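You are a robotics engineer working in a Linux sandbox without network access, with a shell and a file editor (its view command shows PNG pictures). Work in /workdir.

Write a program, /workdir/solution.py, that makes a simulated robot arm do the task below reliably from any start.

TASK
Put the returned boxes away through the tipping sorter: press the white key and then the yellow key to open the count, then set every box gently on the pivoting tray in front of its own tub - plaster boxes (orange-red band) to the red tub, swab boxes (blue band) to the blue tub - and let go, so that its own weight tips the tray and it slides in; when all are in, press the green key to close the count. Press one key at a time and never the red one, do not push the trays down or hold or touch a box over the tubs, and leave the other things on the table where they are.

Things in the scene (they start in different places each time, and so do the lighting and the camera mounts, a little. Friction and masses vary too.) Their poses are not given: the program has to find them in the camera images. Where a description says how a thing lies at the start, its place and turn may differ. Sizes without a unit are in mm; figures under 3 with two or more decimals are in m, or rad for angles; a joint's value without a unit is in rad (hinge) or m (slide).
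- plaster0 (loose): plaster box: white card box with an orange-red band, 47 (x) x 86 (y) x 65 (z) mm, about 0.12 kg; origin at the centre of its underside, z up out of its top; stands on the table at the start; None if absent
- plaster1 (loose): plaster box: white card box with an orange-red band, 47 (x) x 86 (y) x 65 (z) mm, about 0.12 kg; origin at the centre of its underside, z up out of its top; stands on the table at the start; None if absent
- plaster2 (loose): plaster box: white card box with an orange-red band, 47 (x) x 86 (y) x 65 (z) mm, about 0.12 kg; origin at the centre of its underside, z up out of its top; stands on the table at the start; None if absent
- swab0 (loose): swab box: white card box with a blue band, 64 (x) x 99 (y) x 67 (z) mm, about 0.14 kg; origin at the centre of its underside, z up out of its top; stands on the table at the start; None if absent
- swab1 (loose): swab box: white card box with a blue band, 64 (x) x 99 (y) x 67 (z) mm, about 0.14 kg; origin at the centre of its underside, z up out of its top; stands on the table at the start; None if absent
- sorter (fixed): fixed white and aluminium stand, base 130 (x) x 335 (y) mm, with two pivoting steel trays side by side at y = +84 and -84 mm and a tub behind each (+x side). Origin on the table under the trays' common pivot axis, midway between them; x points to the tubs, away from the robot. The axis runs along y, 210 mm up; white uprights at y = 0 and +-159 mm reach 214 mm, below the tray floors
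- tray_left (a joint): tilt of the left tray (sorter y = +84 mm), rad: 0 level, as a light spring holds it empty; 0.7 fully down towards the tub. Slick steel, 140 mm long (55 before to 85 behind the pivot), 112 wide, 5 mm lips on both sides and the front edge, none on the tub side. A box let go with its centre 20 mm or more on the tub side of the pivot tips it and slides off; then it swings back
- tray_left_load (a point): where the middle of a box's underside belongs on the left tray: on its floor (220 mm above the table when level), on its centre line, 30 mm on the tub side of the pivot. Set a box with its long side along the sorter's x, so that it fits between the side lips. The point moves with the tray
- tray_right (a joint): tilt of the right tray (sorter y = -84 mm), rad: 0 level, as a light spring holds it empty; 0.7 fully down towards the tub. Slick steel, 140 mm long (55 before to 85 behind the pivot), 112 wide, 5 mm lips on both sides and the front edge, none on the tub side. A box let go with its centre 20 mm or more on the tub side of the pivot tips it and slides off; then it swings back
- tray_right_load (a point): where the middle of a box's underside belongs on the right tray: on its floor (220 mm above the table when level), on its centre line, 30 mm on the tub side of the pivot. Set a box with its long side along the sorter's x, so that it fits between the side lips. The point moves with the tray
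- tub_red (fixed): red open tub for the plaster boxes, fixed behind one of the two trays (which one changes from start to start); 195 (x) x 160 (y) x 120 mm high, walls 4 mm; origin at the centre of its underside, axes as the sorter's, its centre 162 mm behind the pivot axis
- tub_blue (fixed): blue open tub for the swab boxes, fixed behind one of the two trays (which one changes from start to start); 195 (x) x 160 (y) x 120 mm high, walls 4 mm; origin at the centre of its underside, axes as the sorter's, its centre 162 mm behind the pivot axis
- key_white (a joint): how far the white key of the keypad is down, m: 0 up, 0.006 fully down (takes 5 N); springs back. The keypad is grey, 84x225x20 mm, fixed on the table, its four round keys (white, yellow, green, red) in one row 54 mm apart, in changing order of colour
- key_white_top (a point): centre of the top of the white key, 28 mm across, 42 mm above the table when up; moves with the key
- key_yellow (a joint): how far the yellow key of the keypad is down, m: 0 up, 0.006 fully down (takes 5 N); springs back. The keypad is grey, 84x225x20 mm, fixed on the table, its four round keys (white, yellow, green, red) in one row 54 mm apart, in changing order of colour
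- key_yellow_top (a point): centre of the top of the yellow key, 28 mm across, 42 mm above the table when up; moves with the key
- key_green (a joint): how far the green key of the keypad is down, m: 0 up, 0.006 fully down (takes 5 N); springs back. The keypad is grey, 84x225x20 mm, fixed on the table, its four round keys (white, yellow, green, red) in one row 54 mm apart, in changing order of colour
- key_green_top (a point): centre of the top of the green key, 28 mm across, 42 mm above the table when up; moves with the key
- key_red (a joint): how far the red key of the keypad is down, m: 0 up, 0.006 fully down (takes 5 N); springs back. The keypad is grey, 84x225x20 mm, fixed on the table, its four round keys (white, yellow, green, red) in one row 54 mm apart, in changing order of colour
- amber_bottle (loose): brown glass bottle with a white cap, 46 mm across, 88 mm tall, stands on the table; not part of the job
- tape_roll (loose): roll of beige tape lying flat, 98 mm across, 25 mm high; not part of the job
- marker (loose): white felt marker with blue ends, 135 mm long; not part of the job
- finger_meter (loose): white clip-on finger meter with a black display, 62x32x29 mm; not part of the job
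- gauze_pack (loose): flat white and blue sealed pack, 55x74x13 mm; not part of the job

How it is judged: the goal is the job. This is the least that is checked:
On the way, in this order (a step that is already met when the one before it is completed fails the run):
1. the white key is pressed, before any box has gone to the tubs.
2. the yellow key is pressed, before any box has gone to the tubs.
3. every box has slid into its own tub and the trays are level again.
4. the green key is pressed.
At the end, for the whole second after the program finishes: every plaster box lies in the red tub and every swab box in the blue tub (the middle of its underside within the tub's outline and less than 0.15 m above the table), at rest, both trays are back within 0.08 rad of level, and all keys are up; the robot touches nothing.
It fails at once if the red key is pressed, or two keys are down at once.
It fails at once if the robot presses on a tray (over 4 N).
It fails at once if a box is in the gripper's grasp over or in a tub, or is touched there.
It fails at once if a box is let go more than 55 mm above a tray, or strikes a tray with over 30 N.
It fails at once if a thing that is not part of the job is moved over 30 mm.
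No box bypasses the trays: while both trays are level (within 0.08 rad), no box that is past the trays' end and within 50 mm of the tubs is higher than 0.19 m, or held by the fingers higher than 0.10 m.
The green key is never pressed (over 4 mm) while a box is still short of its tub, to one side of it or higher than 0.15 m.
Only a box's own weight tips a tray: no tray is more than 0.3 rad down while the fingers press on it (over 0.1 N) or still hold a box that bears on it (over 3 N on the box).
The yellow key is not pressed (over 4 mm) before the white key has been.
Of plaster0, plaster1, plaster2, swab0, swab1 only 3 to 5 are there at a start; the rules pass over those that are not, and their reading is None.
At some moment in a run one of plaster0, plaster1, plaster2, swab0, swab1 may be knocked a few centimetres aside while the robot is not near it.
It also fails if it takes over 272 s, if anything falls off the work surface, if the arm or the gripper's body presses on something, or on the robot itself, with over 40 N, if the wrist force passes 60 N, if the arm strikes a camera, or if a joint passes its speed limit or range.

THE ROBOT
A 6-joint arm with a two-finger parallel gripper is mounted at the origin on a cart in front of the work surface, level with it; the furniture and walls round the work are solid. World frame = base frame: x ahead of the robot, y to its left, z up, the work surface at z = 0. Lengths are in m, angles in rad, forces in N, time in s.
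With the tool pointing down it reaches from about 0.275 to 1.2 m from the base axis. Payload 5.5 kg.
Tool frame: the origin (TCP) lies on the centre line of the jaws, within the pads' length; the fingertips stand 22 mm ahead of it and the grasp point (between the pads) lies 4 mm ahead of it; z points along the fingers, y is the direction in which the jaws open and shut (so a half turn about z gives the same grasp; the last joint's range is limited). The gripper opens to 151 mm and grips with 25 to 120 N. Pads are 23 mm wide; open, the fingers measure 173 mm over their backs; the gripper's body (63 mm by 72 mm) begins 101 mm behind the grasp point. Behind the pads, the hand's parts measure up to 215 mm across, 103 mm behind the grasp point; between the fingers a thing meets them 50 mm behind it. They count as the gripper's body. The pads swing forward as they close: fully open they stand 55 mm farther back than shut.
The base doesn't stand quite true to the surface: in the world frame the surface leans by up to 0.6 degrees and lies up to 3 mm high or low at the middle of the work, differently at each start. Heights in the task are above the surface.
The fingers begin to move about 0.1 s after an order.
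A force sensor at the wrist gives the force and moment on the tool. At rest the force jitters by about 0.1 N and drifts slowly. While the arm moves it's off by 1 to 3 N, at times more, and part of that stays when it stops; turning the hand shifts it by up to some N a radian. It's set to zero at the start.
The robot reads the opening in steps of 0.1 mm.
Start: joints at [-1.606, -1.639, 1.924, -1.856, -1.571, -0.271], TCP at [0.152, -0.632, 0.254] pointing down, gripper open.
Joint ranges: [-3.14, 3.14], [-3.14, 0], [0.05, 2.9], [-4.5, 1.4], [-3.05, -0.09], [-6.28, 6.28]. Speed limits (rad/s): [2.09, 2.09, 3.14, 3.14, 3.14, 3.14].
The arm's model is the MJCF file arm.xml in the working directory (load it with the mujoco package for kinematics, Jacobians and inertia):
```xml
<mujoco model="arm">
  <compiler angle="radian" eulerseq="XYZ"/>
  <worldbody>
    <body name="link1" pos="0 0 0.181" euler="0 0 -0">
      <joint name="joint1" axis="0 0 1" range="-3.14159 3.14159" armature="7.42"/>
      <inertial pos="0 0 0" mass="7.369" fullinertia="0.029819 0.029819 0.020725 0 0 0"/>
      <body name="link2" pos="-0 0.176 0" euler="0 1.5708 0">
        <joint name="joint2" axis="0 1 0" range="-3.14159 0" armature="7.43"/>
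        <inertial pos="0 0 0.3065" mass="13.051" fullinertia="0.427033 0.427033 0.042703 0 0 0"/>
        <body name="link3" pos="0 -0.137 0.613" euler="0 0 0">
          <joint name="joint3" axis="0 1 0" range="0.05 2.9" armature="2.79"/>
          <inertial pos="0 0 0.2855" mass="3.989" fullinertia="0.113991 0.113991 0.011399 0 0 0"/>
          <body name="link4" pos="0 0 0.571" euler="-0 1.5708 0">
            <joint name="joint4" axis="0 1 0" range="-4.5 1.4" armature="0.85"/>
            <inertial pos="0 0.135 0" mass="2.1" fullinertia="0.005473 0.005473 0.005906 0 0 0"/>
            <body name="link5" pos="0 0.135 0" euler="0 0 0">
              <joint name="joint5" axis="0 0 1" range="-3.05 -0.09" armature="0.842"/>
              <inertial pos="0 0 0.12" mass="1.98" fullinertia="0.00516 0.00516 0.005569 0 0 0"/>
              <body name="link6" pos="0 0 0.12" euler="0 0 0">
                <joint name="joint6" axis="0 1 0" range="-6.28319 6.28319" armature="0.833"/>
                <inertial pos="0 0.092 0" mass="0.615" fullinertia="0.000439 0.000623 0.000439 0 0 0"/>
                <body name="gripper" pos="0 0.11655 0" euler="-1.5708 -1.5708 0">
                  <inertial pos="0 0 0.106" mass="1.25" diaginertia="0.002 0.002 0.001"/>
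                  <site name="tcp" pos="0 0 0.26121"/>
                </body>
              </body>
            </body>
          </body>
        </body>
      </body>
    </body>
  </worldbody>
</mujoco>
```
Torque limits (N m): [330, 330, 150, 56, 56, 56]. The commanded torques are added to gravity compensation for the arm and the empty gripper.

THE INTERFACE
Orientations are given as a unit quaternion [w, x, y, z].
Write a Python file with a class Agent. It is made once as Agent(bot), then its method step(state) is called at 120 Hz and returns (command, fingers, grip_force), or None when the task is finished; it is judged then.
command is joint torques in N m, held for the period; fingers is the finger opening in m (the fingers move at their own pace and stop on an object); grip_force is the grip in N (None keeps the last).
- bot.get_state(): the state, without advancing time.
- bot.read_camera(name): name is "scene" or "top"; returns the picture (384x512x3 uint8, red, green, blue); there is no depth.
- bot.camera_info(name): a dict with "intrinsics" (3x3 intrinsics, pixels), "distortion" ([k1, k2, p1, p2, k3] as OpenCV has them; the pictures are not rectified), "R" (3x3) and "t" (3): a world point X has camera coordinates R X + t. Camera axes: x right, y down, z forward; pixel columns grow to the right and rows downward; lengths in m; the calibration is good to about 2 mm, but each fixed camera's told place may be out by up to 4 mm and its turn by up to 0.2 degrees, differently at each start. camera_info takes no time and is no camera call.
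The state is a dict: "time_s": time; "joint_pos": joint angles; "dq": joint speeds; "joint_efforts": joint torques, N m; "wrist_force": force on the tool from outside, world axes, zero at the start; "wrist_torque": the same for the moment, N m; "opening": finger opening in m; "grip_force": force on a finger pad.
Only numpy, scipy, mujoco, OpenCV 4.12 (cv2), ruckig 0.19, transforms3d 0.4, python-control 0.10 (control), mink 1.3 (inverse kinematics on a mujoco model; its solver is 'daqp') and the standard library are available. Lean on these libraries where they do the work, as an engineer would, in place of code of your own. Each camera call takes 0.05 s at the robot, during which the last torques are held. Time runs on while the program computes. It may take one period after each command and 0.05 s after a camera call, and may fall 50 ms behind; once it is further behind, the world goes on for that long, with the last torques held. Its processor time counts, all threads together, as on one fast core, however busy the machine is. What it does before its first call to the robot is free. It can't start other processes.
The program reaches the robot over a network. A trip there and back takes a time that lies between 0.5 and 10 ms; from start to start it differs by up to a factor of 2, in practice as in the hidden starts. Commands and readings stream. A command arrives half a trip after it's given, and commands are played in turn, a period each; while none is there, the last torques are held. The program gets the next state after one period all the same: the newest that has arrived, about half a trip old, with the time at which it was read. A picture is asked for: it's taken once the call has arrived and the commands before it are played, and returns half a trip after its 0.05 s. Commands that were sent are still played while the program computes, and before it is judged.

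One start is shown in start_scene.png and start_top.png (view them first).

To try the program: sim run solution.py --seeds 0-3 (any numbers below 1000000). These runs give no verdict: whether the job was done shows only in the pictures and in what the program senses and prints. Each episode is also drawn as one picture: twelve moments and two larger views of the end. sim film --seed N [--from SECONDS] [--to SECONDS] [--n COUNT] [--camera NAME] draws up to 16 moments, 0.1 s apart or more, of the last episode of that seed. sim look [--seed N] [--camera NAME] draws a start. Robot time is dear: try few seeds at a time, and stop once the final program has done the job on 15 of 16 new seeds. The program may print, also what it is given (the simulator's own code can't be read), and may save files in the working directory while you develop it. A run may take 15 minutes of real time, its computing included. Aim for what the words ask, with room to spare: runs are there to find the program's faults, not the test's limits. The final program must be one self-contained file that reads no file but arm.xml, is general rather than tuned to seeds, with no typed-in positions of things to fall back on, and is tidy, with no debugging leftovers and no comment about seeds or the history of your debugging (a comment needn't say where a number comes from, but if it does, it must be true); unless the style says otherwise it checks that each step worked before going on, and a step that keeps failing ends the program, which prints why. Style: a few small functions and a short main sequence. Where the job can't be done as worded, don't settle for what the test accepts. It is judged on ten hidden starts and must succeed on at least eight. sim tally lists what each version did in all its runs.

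View /workdir/start_scene.png

View /workdir/start_top.png

```bash
cd /workdir; ls -la; cat arm.xml; sim --help; nproc; python -V
```

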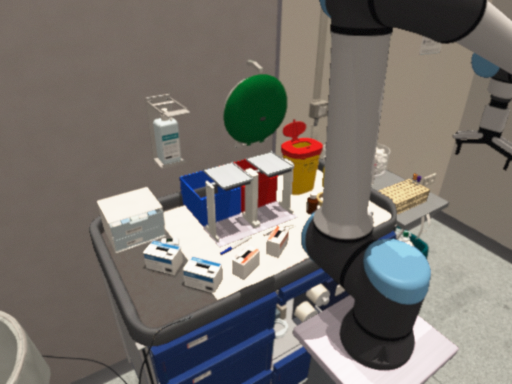

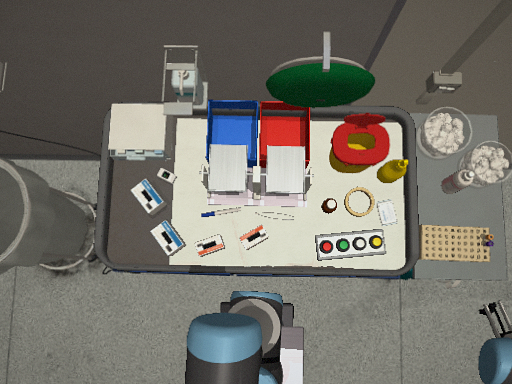

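```text
total 624
drwxr-xr-x  3 agent agent   4096 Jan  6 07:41 .
drwxr-xr-x 23 root  root    4096 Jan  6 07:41 ..
-rw-r--r--  1 agent agent   1917 Jan  1  1970 arm.xml
drwxr-xr-x  2 agent agent   4096 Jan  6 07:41 pics
-rw-r--r--  1 agent agent 272056 Jan  1  1970 start_scene.png
-rw-r--r--  1 agent agent 344540 Jan  1  1970 start_top.png
<mujoco model="arm">
  <compiler angle="radian" eulerseq="XYZ"/>
  <worldbody>
    <body name="link1" pos="0 0 0.181" euler="0 0 -0">
      <joint name="joint1" axis="0 0 1" range="-3.14159 3.14159" armature="7.42"/>
      <inertial pos="0 0 0" mass="7.369" fullinertia="0.029819 0.029819 0.020725 0 0 0"/>
      <body name="link2" pos="-0 0.176 0" euler="0 1.5708 0">
        <joint name="joint2" axis="0 1 0" range="-3.14159 0" armature="7.43"/>
        <inertial pos="0 0 0.3065" mass="13.051" fullinertia="0.427033 0.427033 0.042703 0 0 0"/>
        <body name="link3" pos="0 -0.137 0.613" euler="0 0 0">
          <joint name="joint3" axis="0 1 0" range="0.05 2.9" armature="2.79"/>
          <inertial pos="0 0 0.2855" mass="3.989" fullinertia="0.113991 0.113991 0.011399 0 0 0"/>
          <body name="link4" pos="0 0 0.571" euler="-0 1.5708 0">
            <joint name="joint4" axis="0 1 0" range="-4.5 1.4" armature="0.85"/>
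            <inertial pos="0 0.135 0" mass="2.1" fullinertia="0.005473 0.005473 0.005906 0 0 0"/>
            <body name="link5" pos="0 0.135 0" euler="0 0 0">
              <joint name="joint5" axis="0 0 1" range="-3.05 -0.09" armature="0.842"/>
              <inertial pos="0 0 0.12" mass="1.98" fullinertia="0.00516 0.00516 0.005569 0 0 0"/>
              <body name="link6" pos="0 0 0.12" euler="0 0 0">
                <joint name="joint6" axis="0 1 0" range="-6.28319 6.28319" armature="0.833"/>
                <inertial pos="0 0.092 0" mass="0.615" fullinertia="0.000439 0.000623 0.000439 0 0 0"/>
                <body name="gripper" pos="0 0.11655 0" euler="-1.5708 -1.5708 0">
                  <inertial pos="0 0 0.106" mass="1.25" diaginertia="0.002 0.002 0.001"/>
                  <site name="tcp" pos="0 0 0.26121"/>
                </body>
              </body>
            </body>
          </body>
        </body>
      </body>
    </body>
  </worldbody>
</mujoco>usage: sim [-h] {run,look,film,tally} ...

positional arguments:
  {run,look,film,tally}

options:
  -h, --help            show this help message and exit
4
Python 3.13.15
```

```bash
cd /workdir; for c in run look film tally; do sim $c --help; done; ls pics; sim look --seed 1; ls pics
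```

```text
usage: sim run [-h] [--seeds SEEDS] [--film] program

positional arguments:
  program

options:
  -h, --help     show this help message and exit
  --seeds SEEDS
  --film
usage: sim look [-h] [--seed SEED] [--camera CAMERA]

options:
  -h, --help       show this help message and exit
  --seed SEED
  --camera CAMERA
usage: sim film [-h] [--seed SEED] [--from START] [--to STOP] [--n N]
                [--camera CAMERA]

options:
  -h, --help       show this help message and exit
  --seed SEED
  --from START
  --to STOP
  --n N
  --camera CAMERA
usage: sim tally [-h] [program]

positional arguments:
  program

options:
  -h, --help  show this help message and exit
picture: /workdir/pics/look_1.png
look_1.png
```

View /workdir/pics/look_1.png

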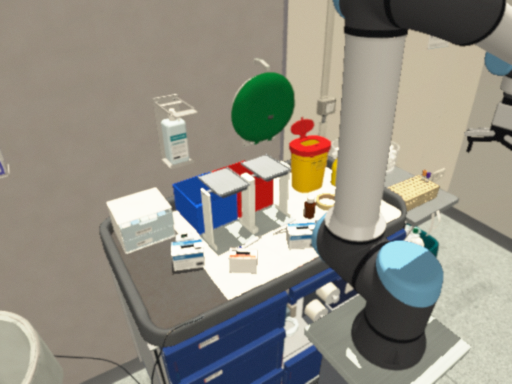

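```bash
cd /workdir; mkdir -p data; cat > cap.py <<'E'
import pickle, numpy as np, hashlib
class Agent:
    def __init__(s, bot): s.bot=bot
    def step(s, st):
        d={n:(s.bot.read_camera(n), s.bot.camera_info(n)) for n in ("top","scene")}
        d['st']=st
        h=hashlib.md5(d['top'][0].tobytes()).hexdigest()[:6]
        pickle.dump(d,open(f'/workdir/data/{h}.pkl','wb'))
        print('SAVED',h)
        return None
E
time sim run cap.py --seeds 0-11; ls data pics
```

```text
seed 0: ran (1.4 s)
  peaks (forces smoothed over 0.04 s; joint_speed as a share of its limit): {'wrist_N': 0.5, 'joint_speed': 0.0}
  printed:
    SAVED 898428
seed 1: ran (1.4 s)
  peaks (forces smoothed over 0.04 s; joint_speed as a share of its limit): {'wrist_N': 0.49, 'joint_speed': 0.0}
  printed:
    SAVED b4c6d2
seed 2: ran (1.4 s)
  peaks (forces smoothed over 0.04 s; joint_speed as a share of its limit): {'wrist_N': 0.5, 'joint_speed': 0.0}
  printed:
    SAVED 507f0a
seed 3: ran (1.4 s)
  peaks (forces smoothed over 0.04 s; joint_speed as a share of its limit): {'wrist_N': 0.48, 'joint_speed': 0.0}
  printed:
    SAVED 649834
seed 4: ran (1.4 s)
  peaks (forces smoothed over 0.04 s; joint_speed as a share of its limit): {'wrist_N': 0.49, 'joint_speed': 0.0}
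  printed:
    SAVED 804ac2
seed 5: ran (1.4 s)
  peaks (forces smoothed over 0.04 s; joint_speed as a share of its limit): {'wrist_N': 0.5, 'joint_speed': 0.0}
  printed:
    SAVED a6c31b
seed 6: ran (1.4 s)
  peaks (forces smoothed over 0.04 s; joint_speed as a share of its limit): {'wrist_N': 0.49, 'joint_speed': 0.0}
  printed:
    SAVED 5f44e8
seed 7: ran (1.4 s)
  peaks (forces smoothed over 0.04 s; joint_speed as a share of its limit): {'wrist_N': 0.48, 'joint_speed': 0.0}
  printed:
    SAVED 4f5f00
seed 8: ran (1.4 s)
  peaks (forces smoothed over 0.04 s; joint_speed as a share of its limit): {'wrist_N': 0.48, 'joint_speed': 0.0}
  printed:
    SAVED f5bf27
seed 9: ran (1.4 s)
  peaks (forces smoothed over 0.04 s; joint_speed as a share of its limit): {'wrist_N': 0.5, 'joint_speed': 0.0}
  printed:
    SAVED ae19e3
seed 10: ran (1.4 s)
  peaks (forces smoothed over 0.04 s; joint_speed as a share of its limit): {'wrist_N': 0.48, 'joint_speed': 0.0}
  printed:
    SAVED 916c53
seed 11: ran (1.4 s)
  peaks (forces smoothed over 0.04 s; joint_speed as a share of its limit): {'wrist_N': 0.51, 'joint_speed': 0.0}
  printed:
    SAVED 4457b0
12 run
data:
4457b0.pkl
4f5f00.pkl
507f0a.pkl
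5f44e8.pkl
649834.pkl
804ac2.pkl
898428.pkl
916c53.pkl
a6c31b.pkl
ae19e3.pkl
b4c6d2.pkl
f5bf27.pkl

pics:
look_1.png

real	0m16.583s
user	0m0.023s
sys	0m0.016s
```

```bash
cd /workdir; i=0; for h in 898428 b4c6d2 507f0a 649834 804ac2 a6c31b 5f44e8 4f5f00 f5bf27 ae19e3 916c53 4457b0; do mv data/$h.pkl data/s$i.pkl; i=$((i+1)); done
cat > v.py <<'E'
import pickle,numpy as np,cv2
np.set_printoptions(precision=4,suppress=True)
D=[pickle.load(open(f'data/s{i}.pkl','rb')) for i in range(12)]
for d in D[:3]:
  for n in ('top','scene'):
    c=d[n][1]; print(n,c, -np.array(c['R']).T@c['t'])
print(D[0]['st'])
for k in range(2):
  ims=[cv2.resize(d['top'][0][80:300,80:440],None,fx=2.5,fy=2.5,interpolation=cv2.INTER_CUBIC) for d in D[6*k:6*k+6]]
  cv2.imwrite(f'pics/t{k}.png',np.vstack([np.hstack(ims[i:i+2]) for i in (0,2,4)])[...,::-1])
ims=[cv2.resize(d['scene'][0][120:340,80:400],None,fx=2,fy=2,interpolation=cv2.INTER_CUBIC) for d in D]
cv2.imwrite(f'pics/sc.png',np.vstack([np.hstack(ims[i:i+3]) for i in (0,3,6,9)])[...,::-1])
E
python v.py
```

View /workdir/pics/t0.png

View /workdir/pics/t1.png

View /workdir/pics/sc.png

```text
top {'intrinsics': array([[473.1009,   0.    , 254.6429],
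       [  0.    , 473.1009, 190.7126],
       [  0.    ,   0.    ,   1.    ]]), 'distortion': array([-0.0563,  0.    ,  0.    ,  0.    ,  0.    ]), 'R': array([[ 0.004 , -1.    , -0.0032],
       [-0.9831, -0.0034, -0.1829],
       [ 0.1829,  0.0038, -0.9831]]), 't': array([0.0074, 0.6086, 1.4735])} [0.3288 0.0038 1.56  ]
scene {'intrinsics': array([[367.1803,   0.    , 258.3904],
       [  0.    , 367.1803, 190.3126],
       [  0.    ,   0.    ,   1.    ]]), 'distortion': array([-0.1003,  0.    ,  0.    ,  0.    ,  0.    ]), 'R': array([[-0.5743, -0.8182, -0.0282],
       [-0.4203,  0.3243, -0.8474],
       [ 0.7025, -0.4748, -0.5301]]), 't': array([0.3076, 0.3647, 0.9295])} [-0.323   0.5748  0.8105]
top {'intrinsics': array([[473.1009,   0.    , 254.6429],
       [  0.    , 473.1009, 190.7126],
       [  0.    ,   0.    ,   1.    ]]), 'distortion': array([-0.0563,  0.    ,  0.    ,  0.    ,  0.    ]), 'R': array([[-0.0191, -0.9998,  0.0048],
       [-0.9881,  0.0182, -0.1527],
       [ 0.1526, -0.0077, -0.9883]]), 't': array([0.001 , 0.5771, 1.4855])} [0.3436 0.0019 1.5562]
scene {'intrinsics': array([[367.1803,   0.    , 258.3904],
       [  0.    , 367.1803, 190.3126],
       [  0.    ,   0.    ,   1.    ]]), 'distortion': array([-0.1003,  0.    ,  0.    ,  0.    ,  0.    ]), 'R': array([[-0.5446, -0.8387,  0.0007],
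       [-0.4467,  0.2894, -0.8466],
       [ 0.7098, -0.4614, -0.5323]]), 't': array([0.3365, 0.3833, 0.9237])} [-0.3011  0.5975  0.8159]
top {'intrinsics': array([[473.1009,   0.    , 254.6429],
       [  0.    , 473.1009, 190.7126],
       [  0.    ,   0.    ,   1.    ]]), 'distortion': array([-0.0563,  0.    ,  0.    ,  0.    ,  0.    ]), 'R': array([[-0.0287, -0.9995, -0.0144],
       [-0.9833,  0.0308, -0.1795],
       [ 0.1798,  0.009 , -0.9837]]), 't': array([0.0152, 0.5913, 1.498 ])} [ 0.3125 -0.0165  1.5799]
scene {'intrinsics': array([[367.1803,   0.    , 258.3904],
       [  0.    , 367.1803, 190.3126],
       [  0.    ,   0.    ,   1.    ]]), 'distortion': array([-0.1003,  0.    ,  0.    ,  0.    ,  0.    ]), 'R': array([[-0.5515, -0.8342, -0.0047],
       [-0.442 ,  0.297 , -0.8464],
       [ 0.7074, -0.4647, -0.5325]]), 't': array([0.2995, 0.3763, 0.9331])} [-0.3286  0.5717  0.8168]
{'time_s': 0.0, 'joint_pos': array([-1.606 , -1.6383,  1.9252, -1.856 , -1.5708, -0.271 ]), 'dq': array([ 0.0006, -0.0004, -0.0012, -0.0005, -0.001 , -0.    ]), 'joint_efforts': array([ -0.1338, -39.9393, -47.2524,  -4.5788,  -0.006 ,   0.0154]), 'wrist_force': array([0., 0., 0.]), 'wrist_torque': array([-0.0001, -0.0008,  0.0005]), 'grip_force': 0.0, 'opening': 0.150855}
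```

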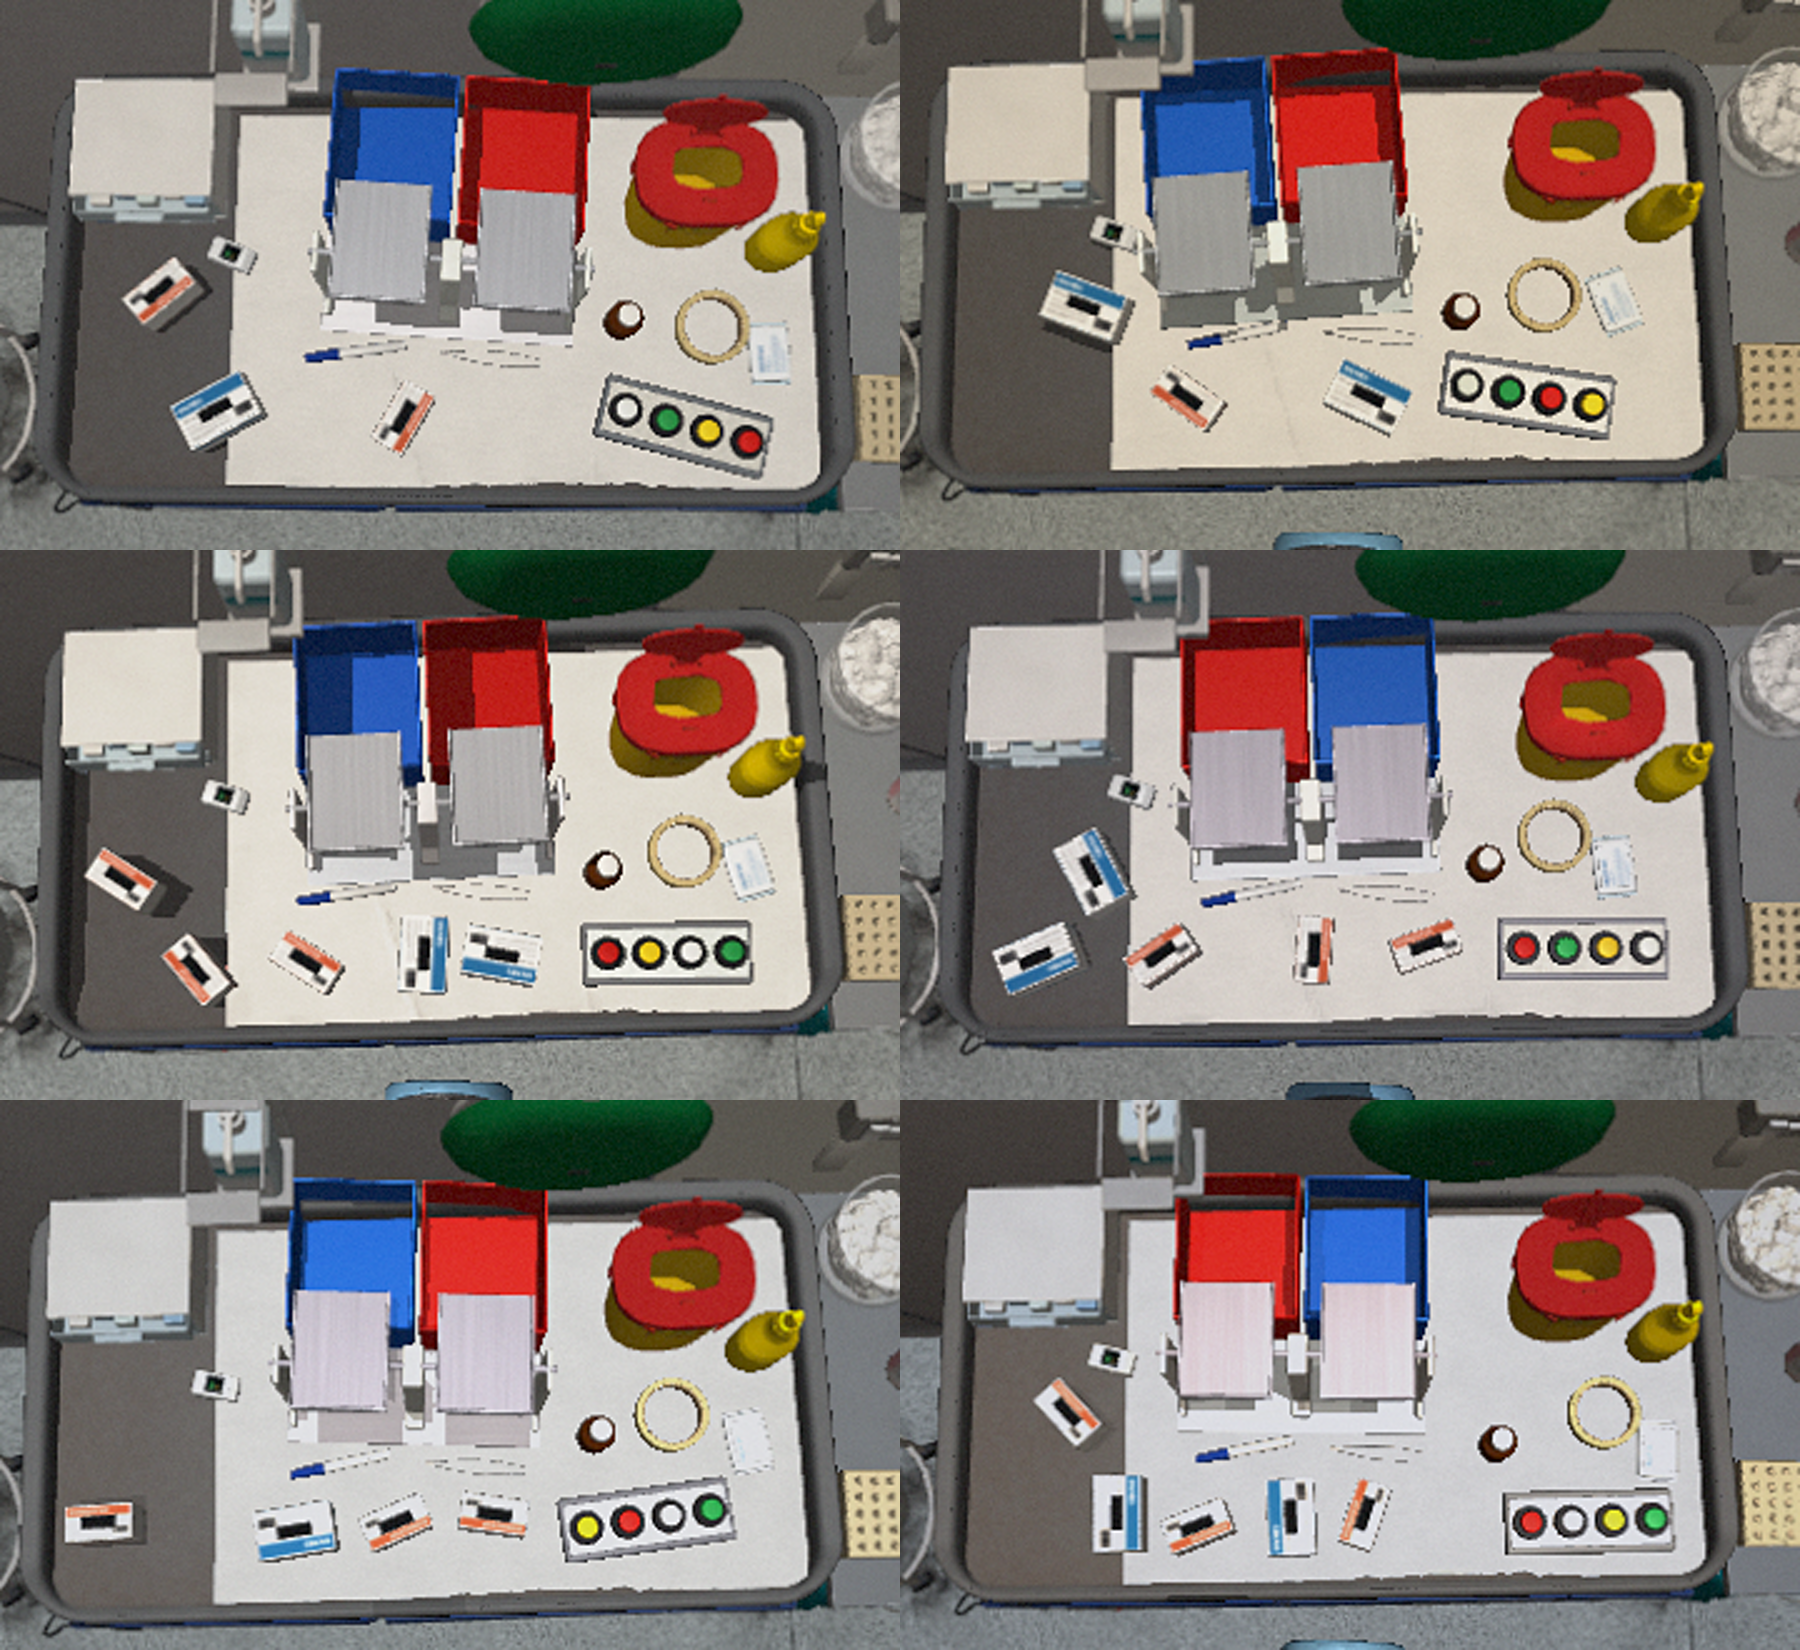

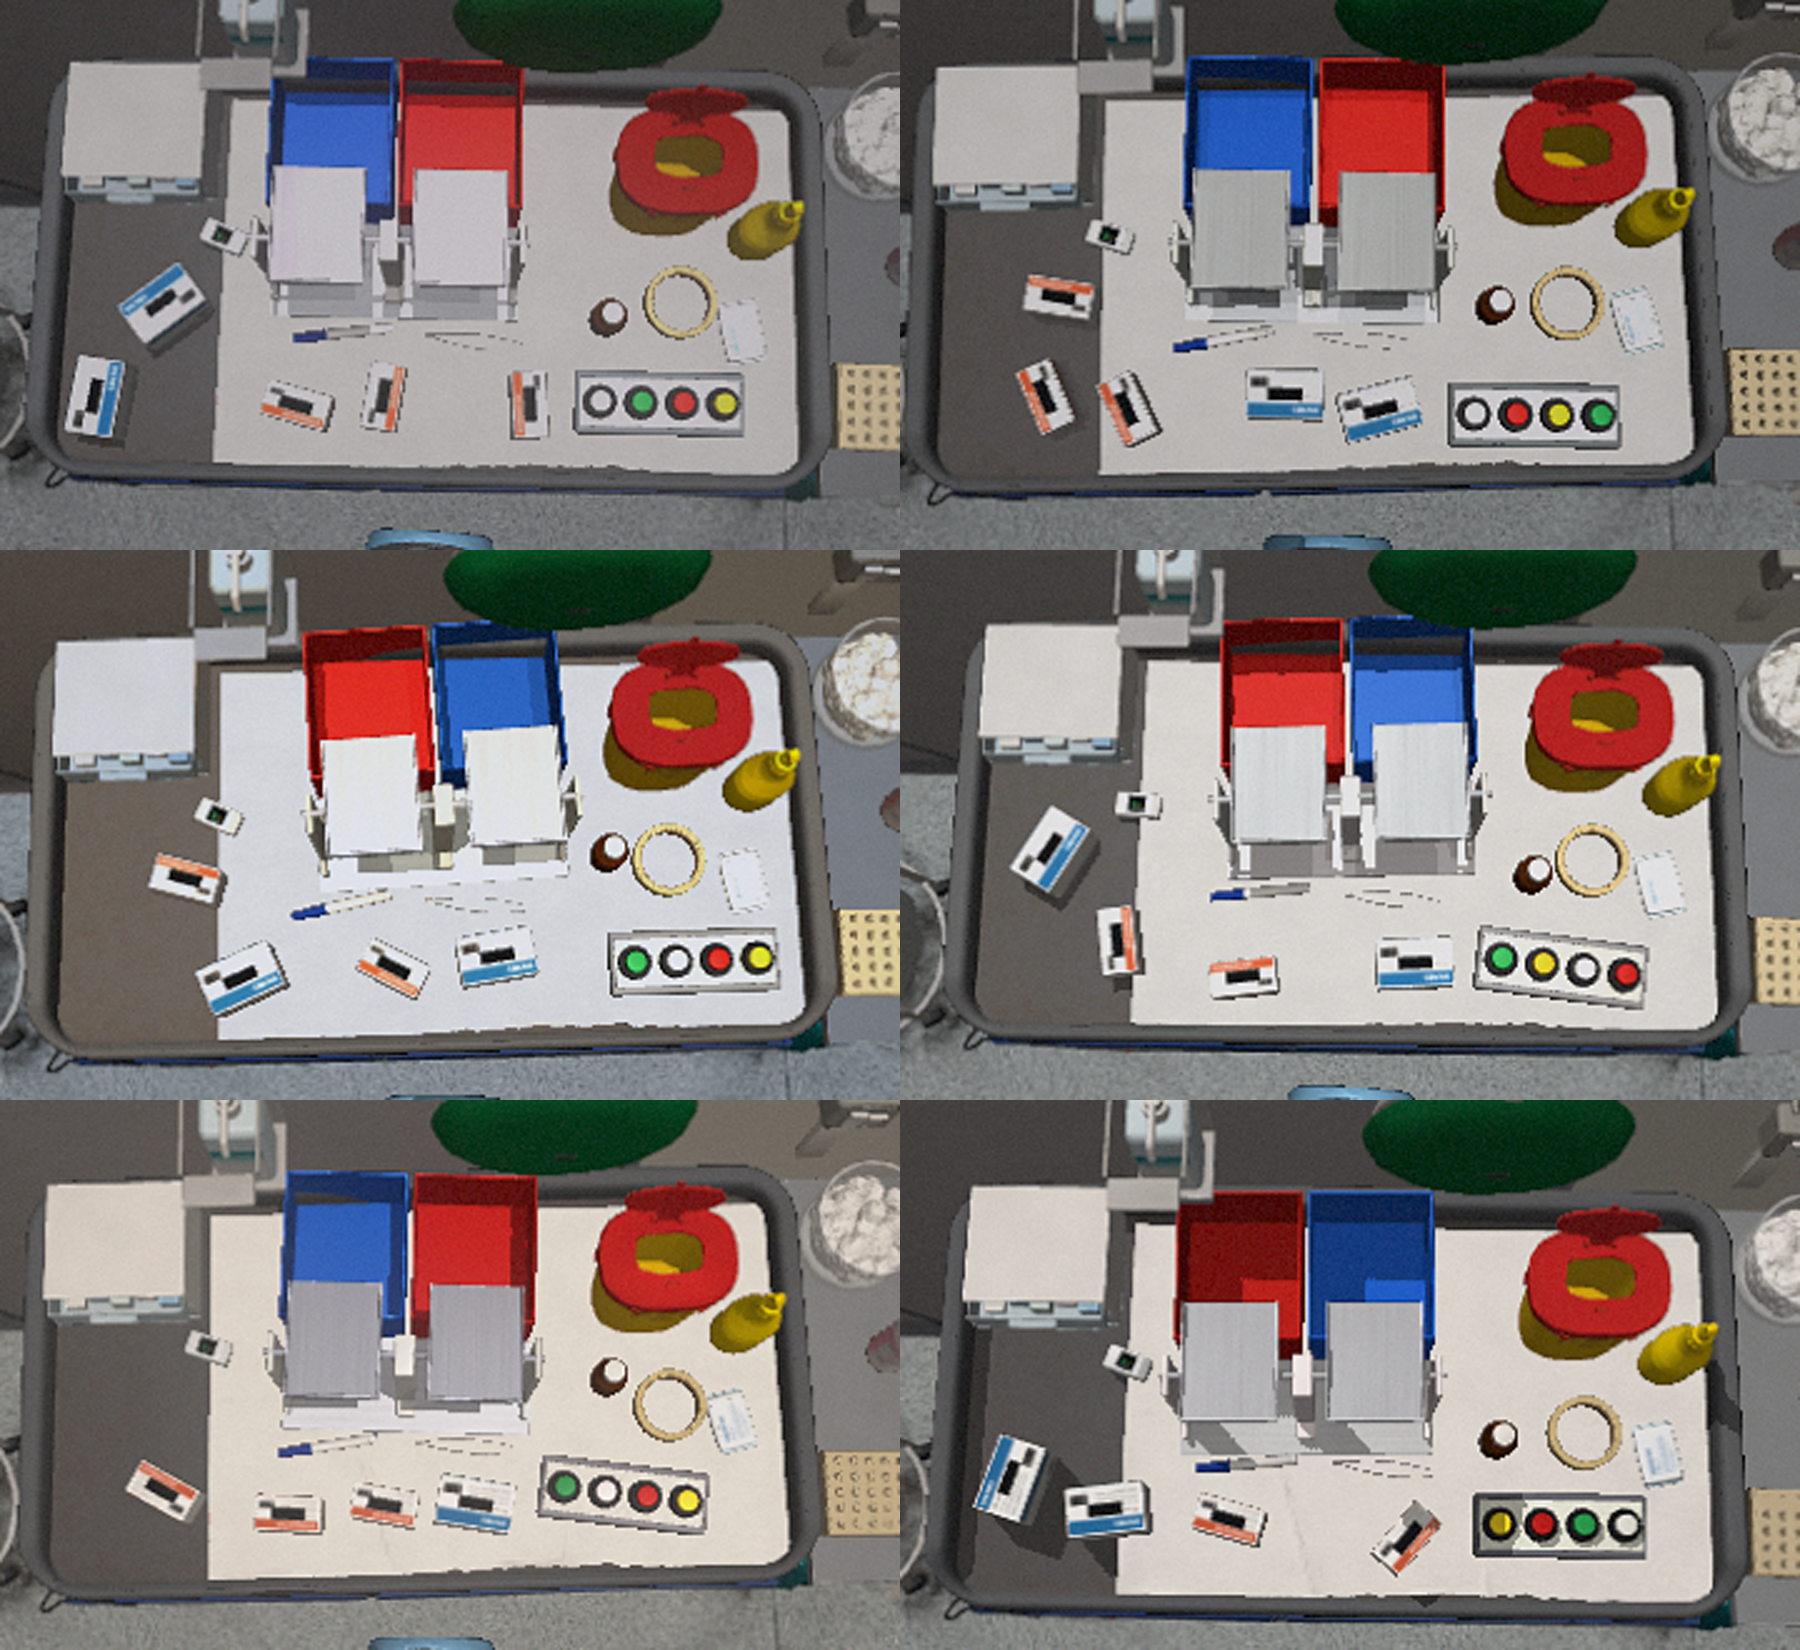

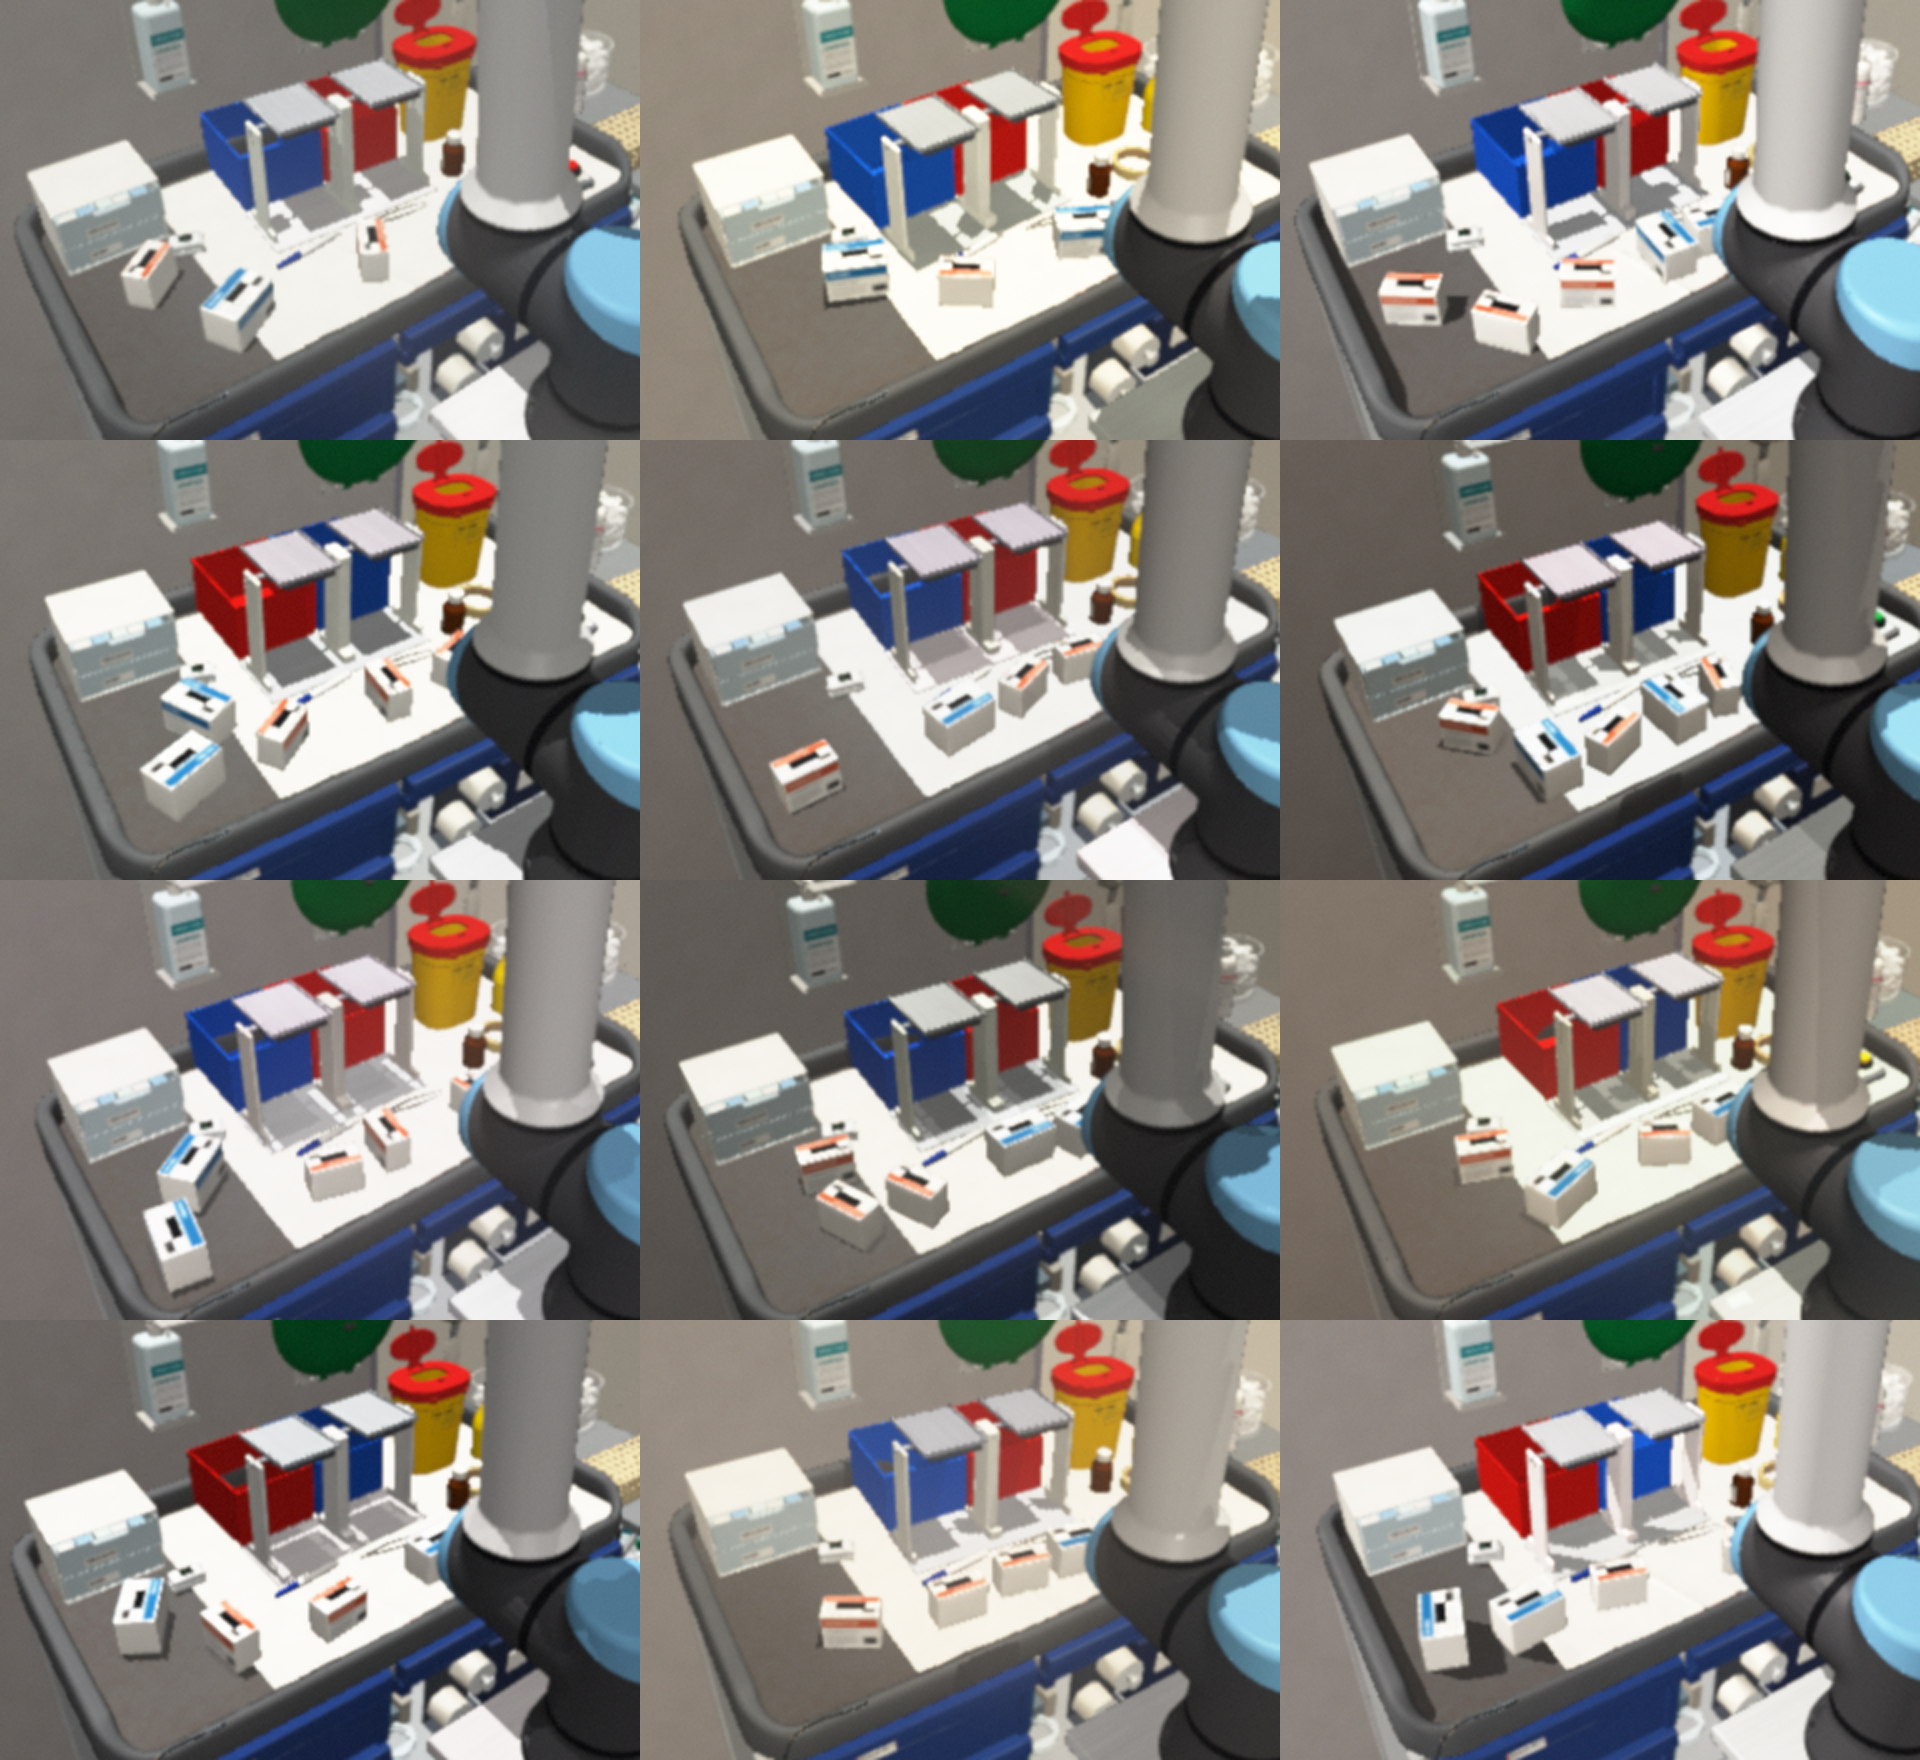

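```bash
cd /workdir; cat > v2.py <<'E'
import pickle,numpy as np,cv2
D=[pickle.load(open(f'data/s{i}.pkl','rb')) for i in range(12)]
def ortho(d,z,x0,x1,y0,y1,res,cam='top'):
    im,c=d[cam]
    X,Y=np.meshgrid(np.arange(x1,x0,-res),np.arange(y1,y0,-res),indexing='ij')
    P=np.stack([X,Y,np.full_like(X,z)],-1)@c['R'].T+c['t']
    n=P[...,:2]/P[...,2:]; n*=1+c['distortion'][0]*(n**2).sum(-1,keepdims=True)
    K=c['intrinsics']; uv=(n*K[0,0]+K[:2,2]).astype('f4')
    return cv2.remap(im,uv,None,cv2.INTER_CUBIC)
if __name__=='__main__':
  cv2.imwrite('pics/a.png',np.vstack([ortho(D[i],.066,.3,.65,-.5,.55,.0007) for i in (2,11,6)])[...,::-1])
  cv2.imwrite('pics/b.png',np.vstack([np.hstack([ortho(D[i],.22,.5,.95,-.2,.3,.0008) for i in r]) for r in ((0,8,11),(6,1,4))])[...,::-1])
E
python v2.py
```

View /workdir/pics/a.png

View /workdir/pics/b.png

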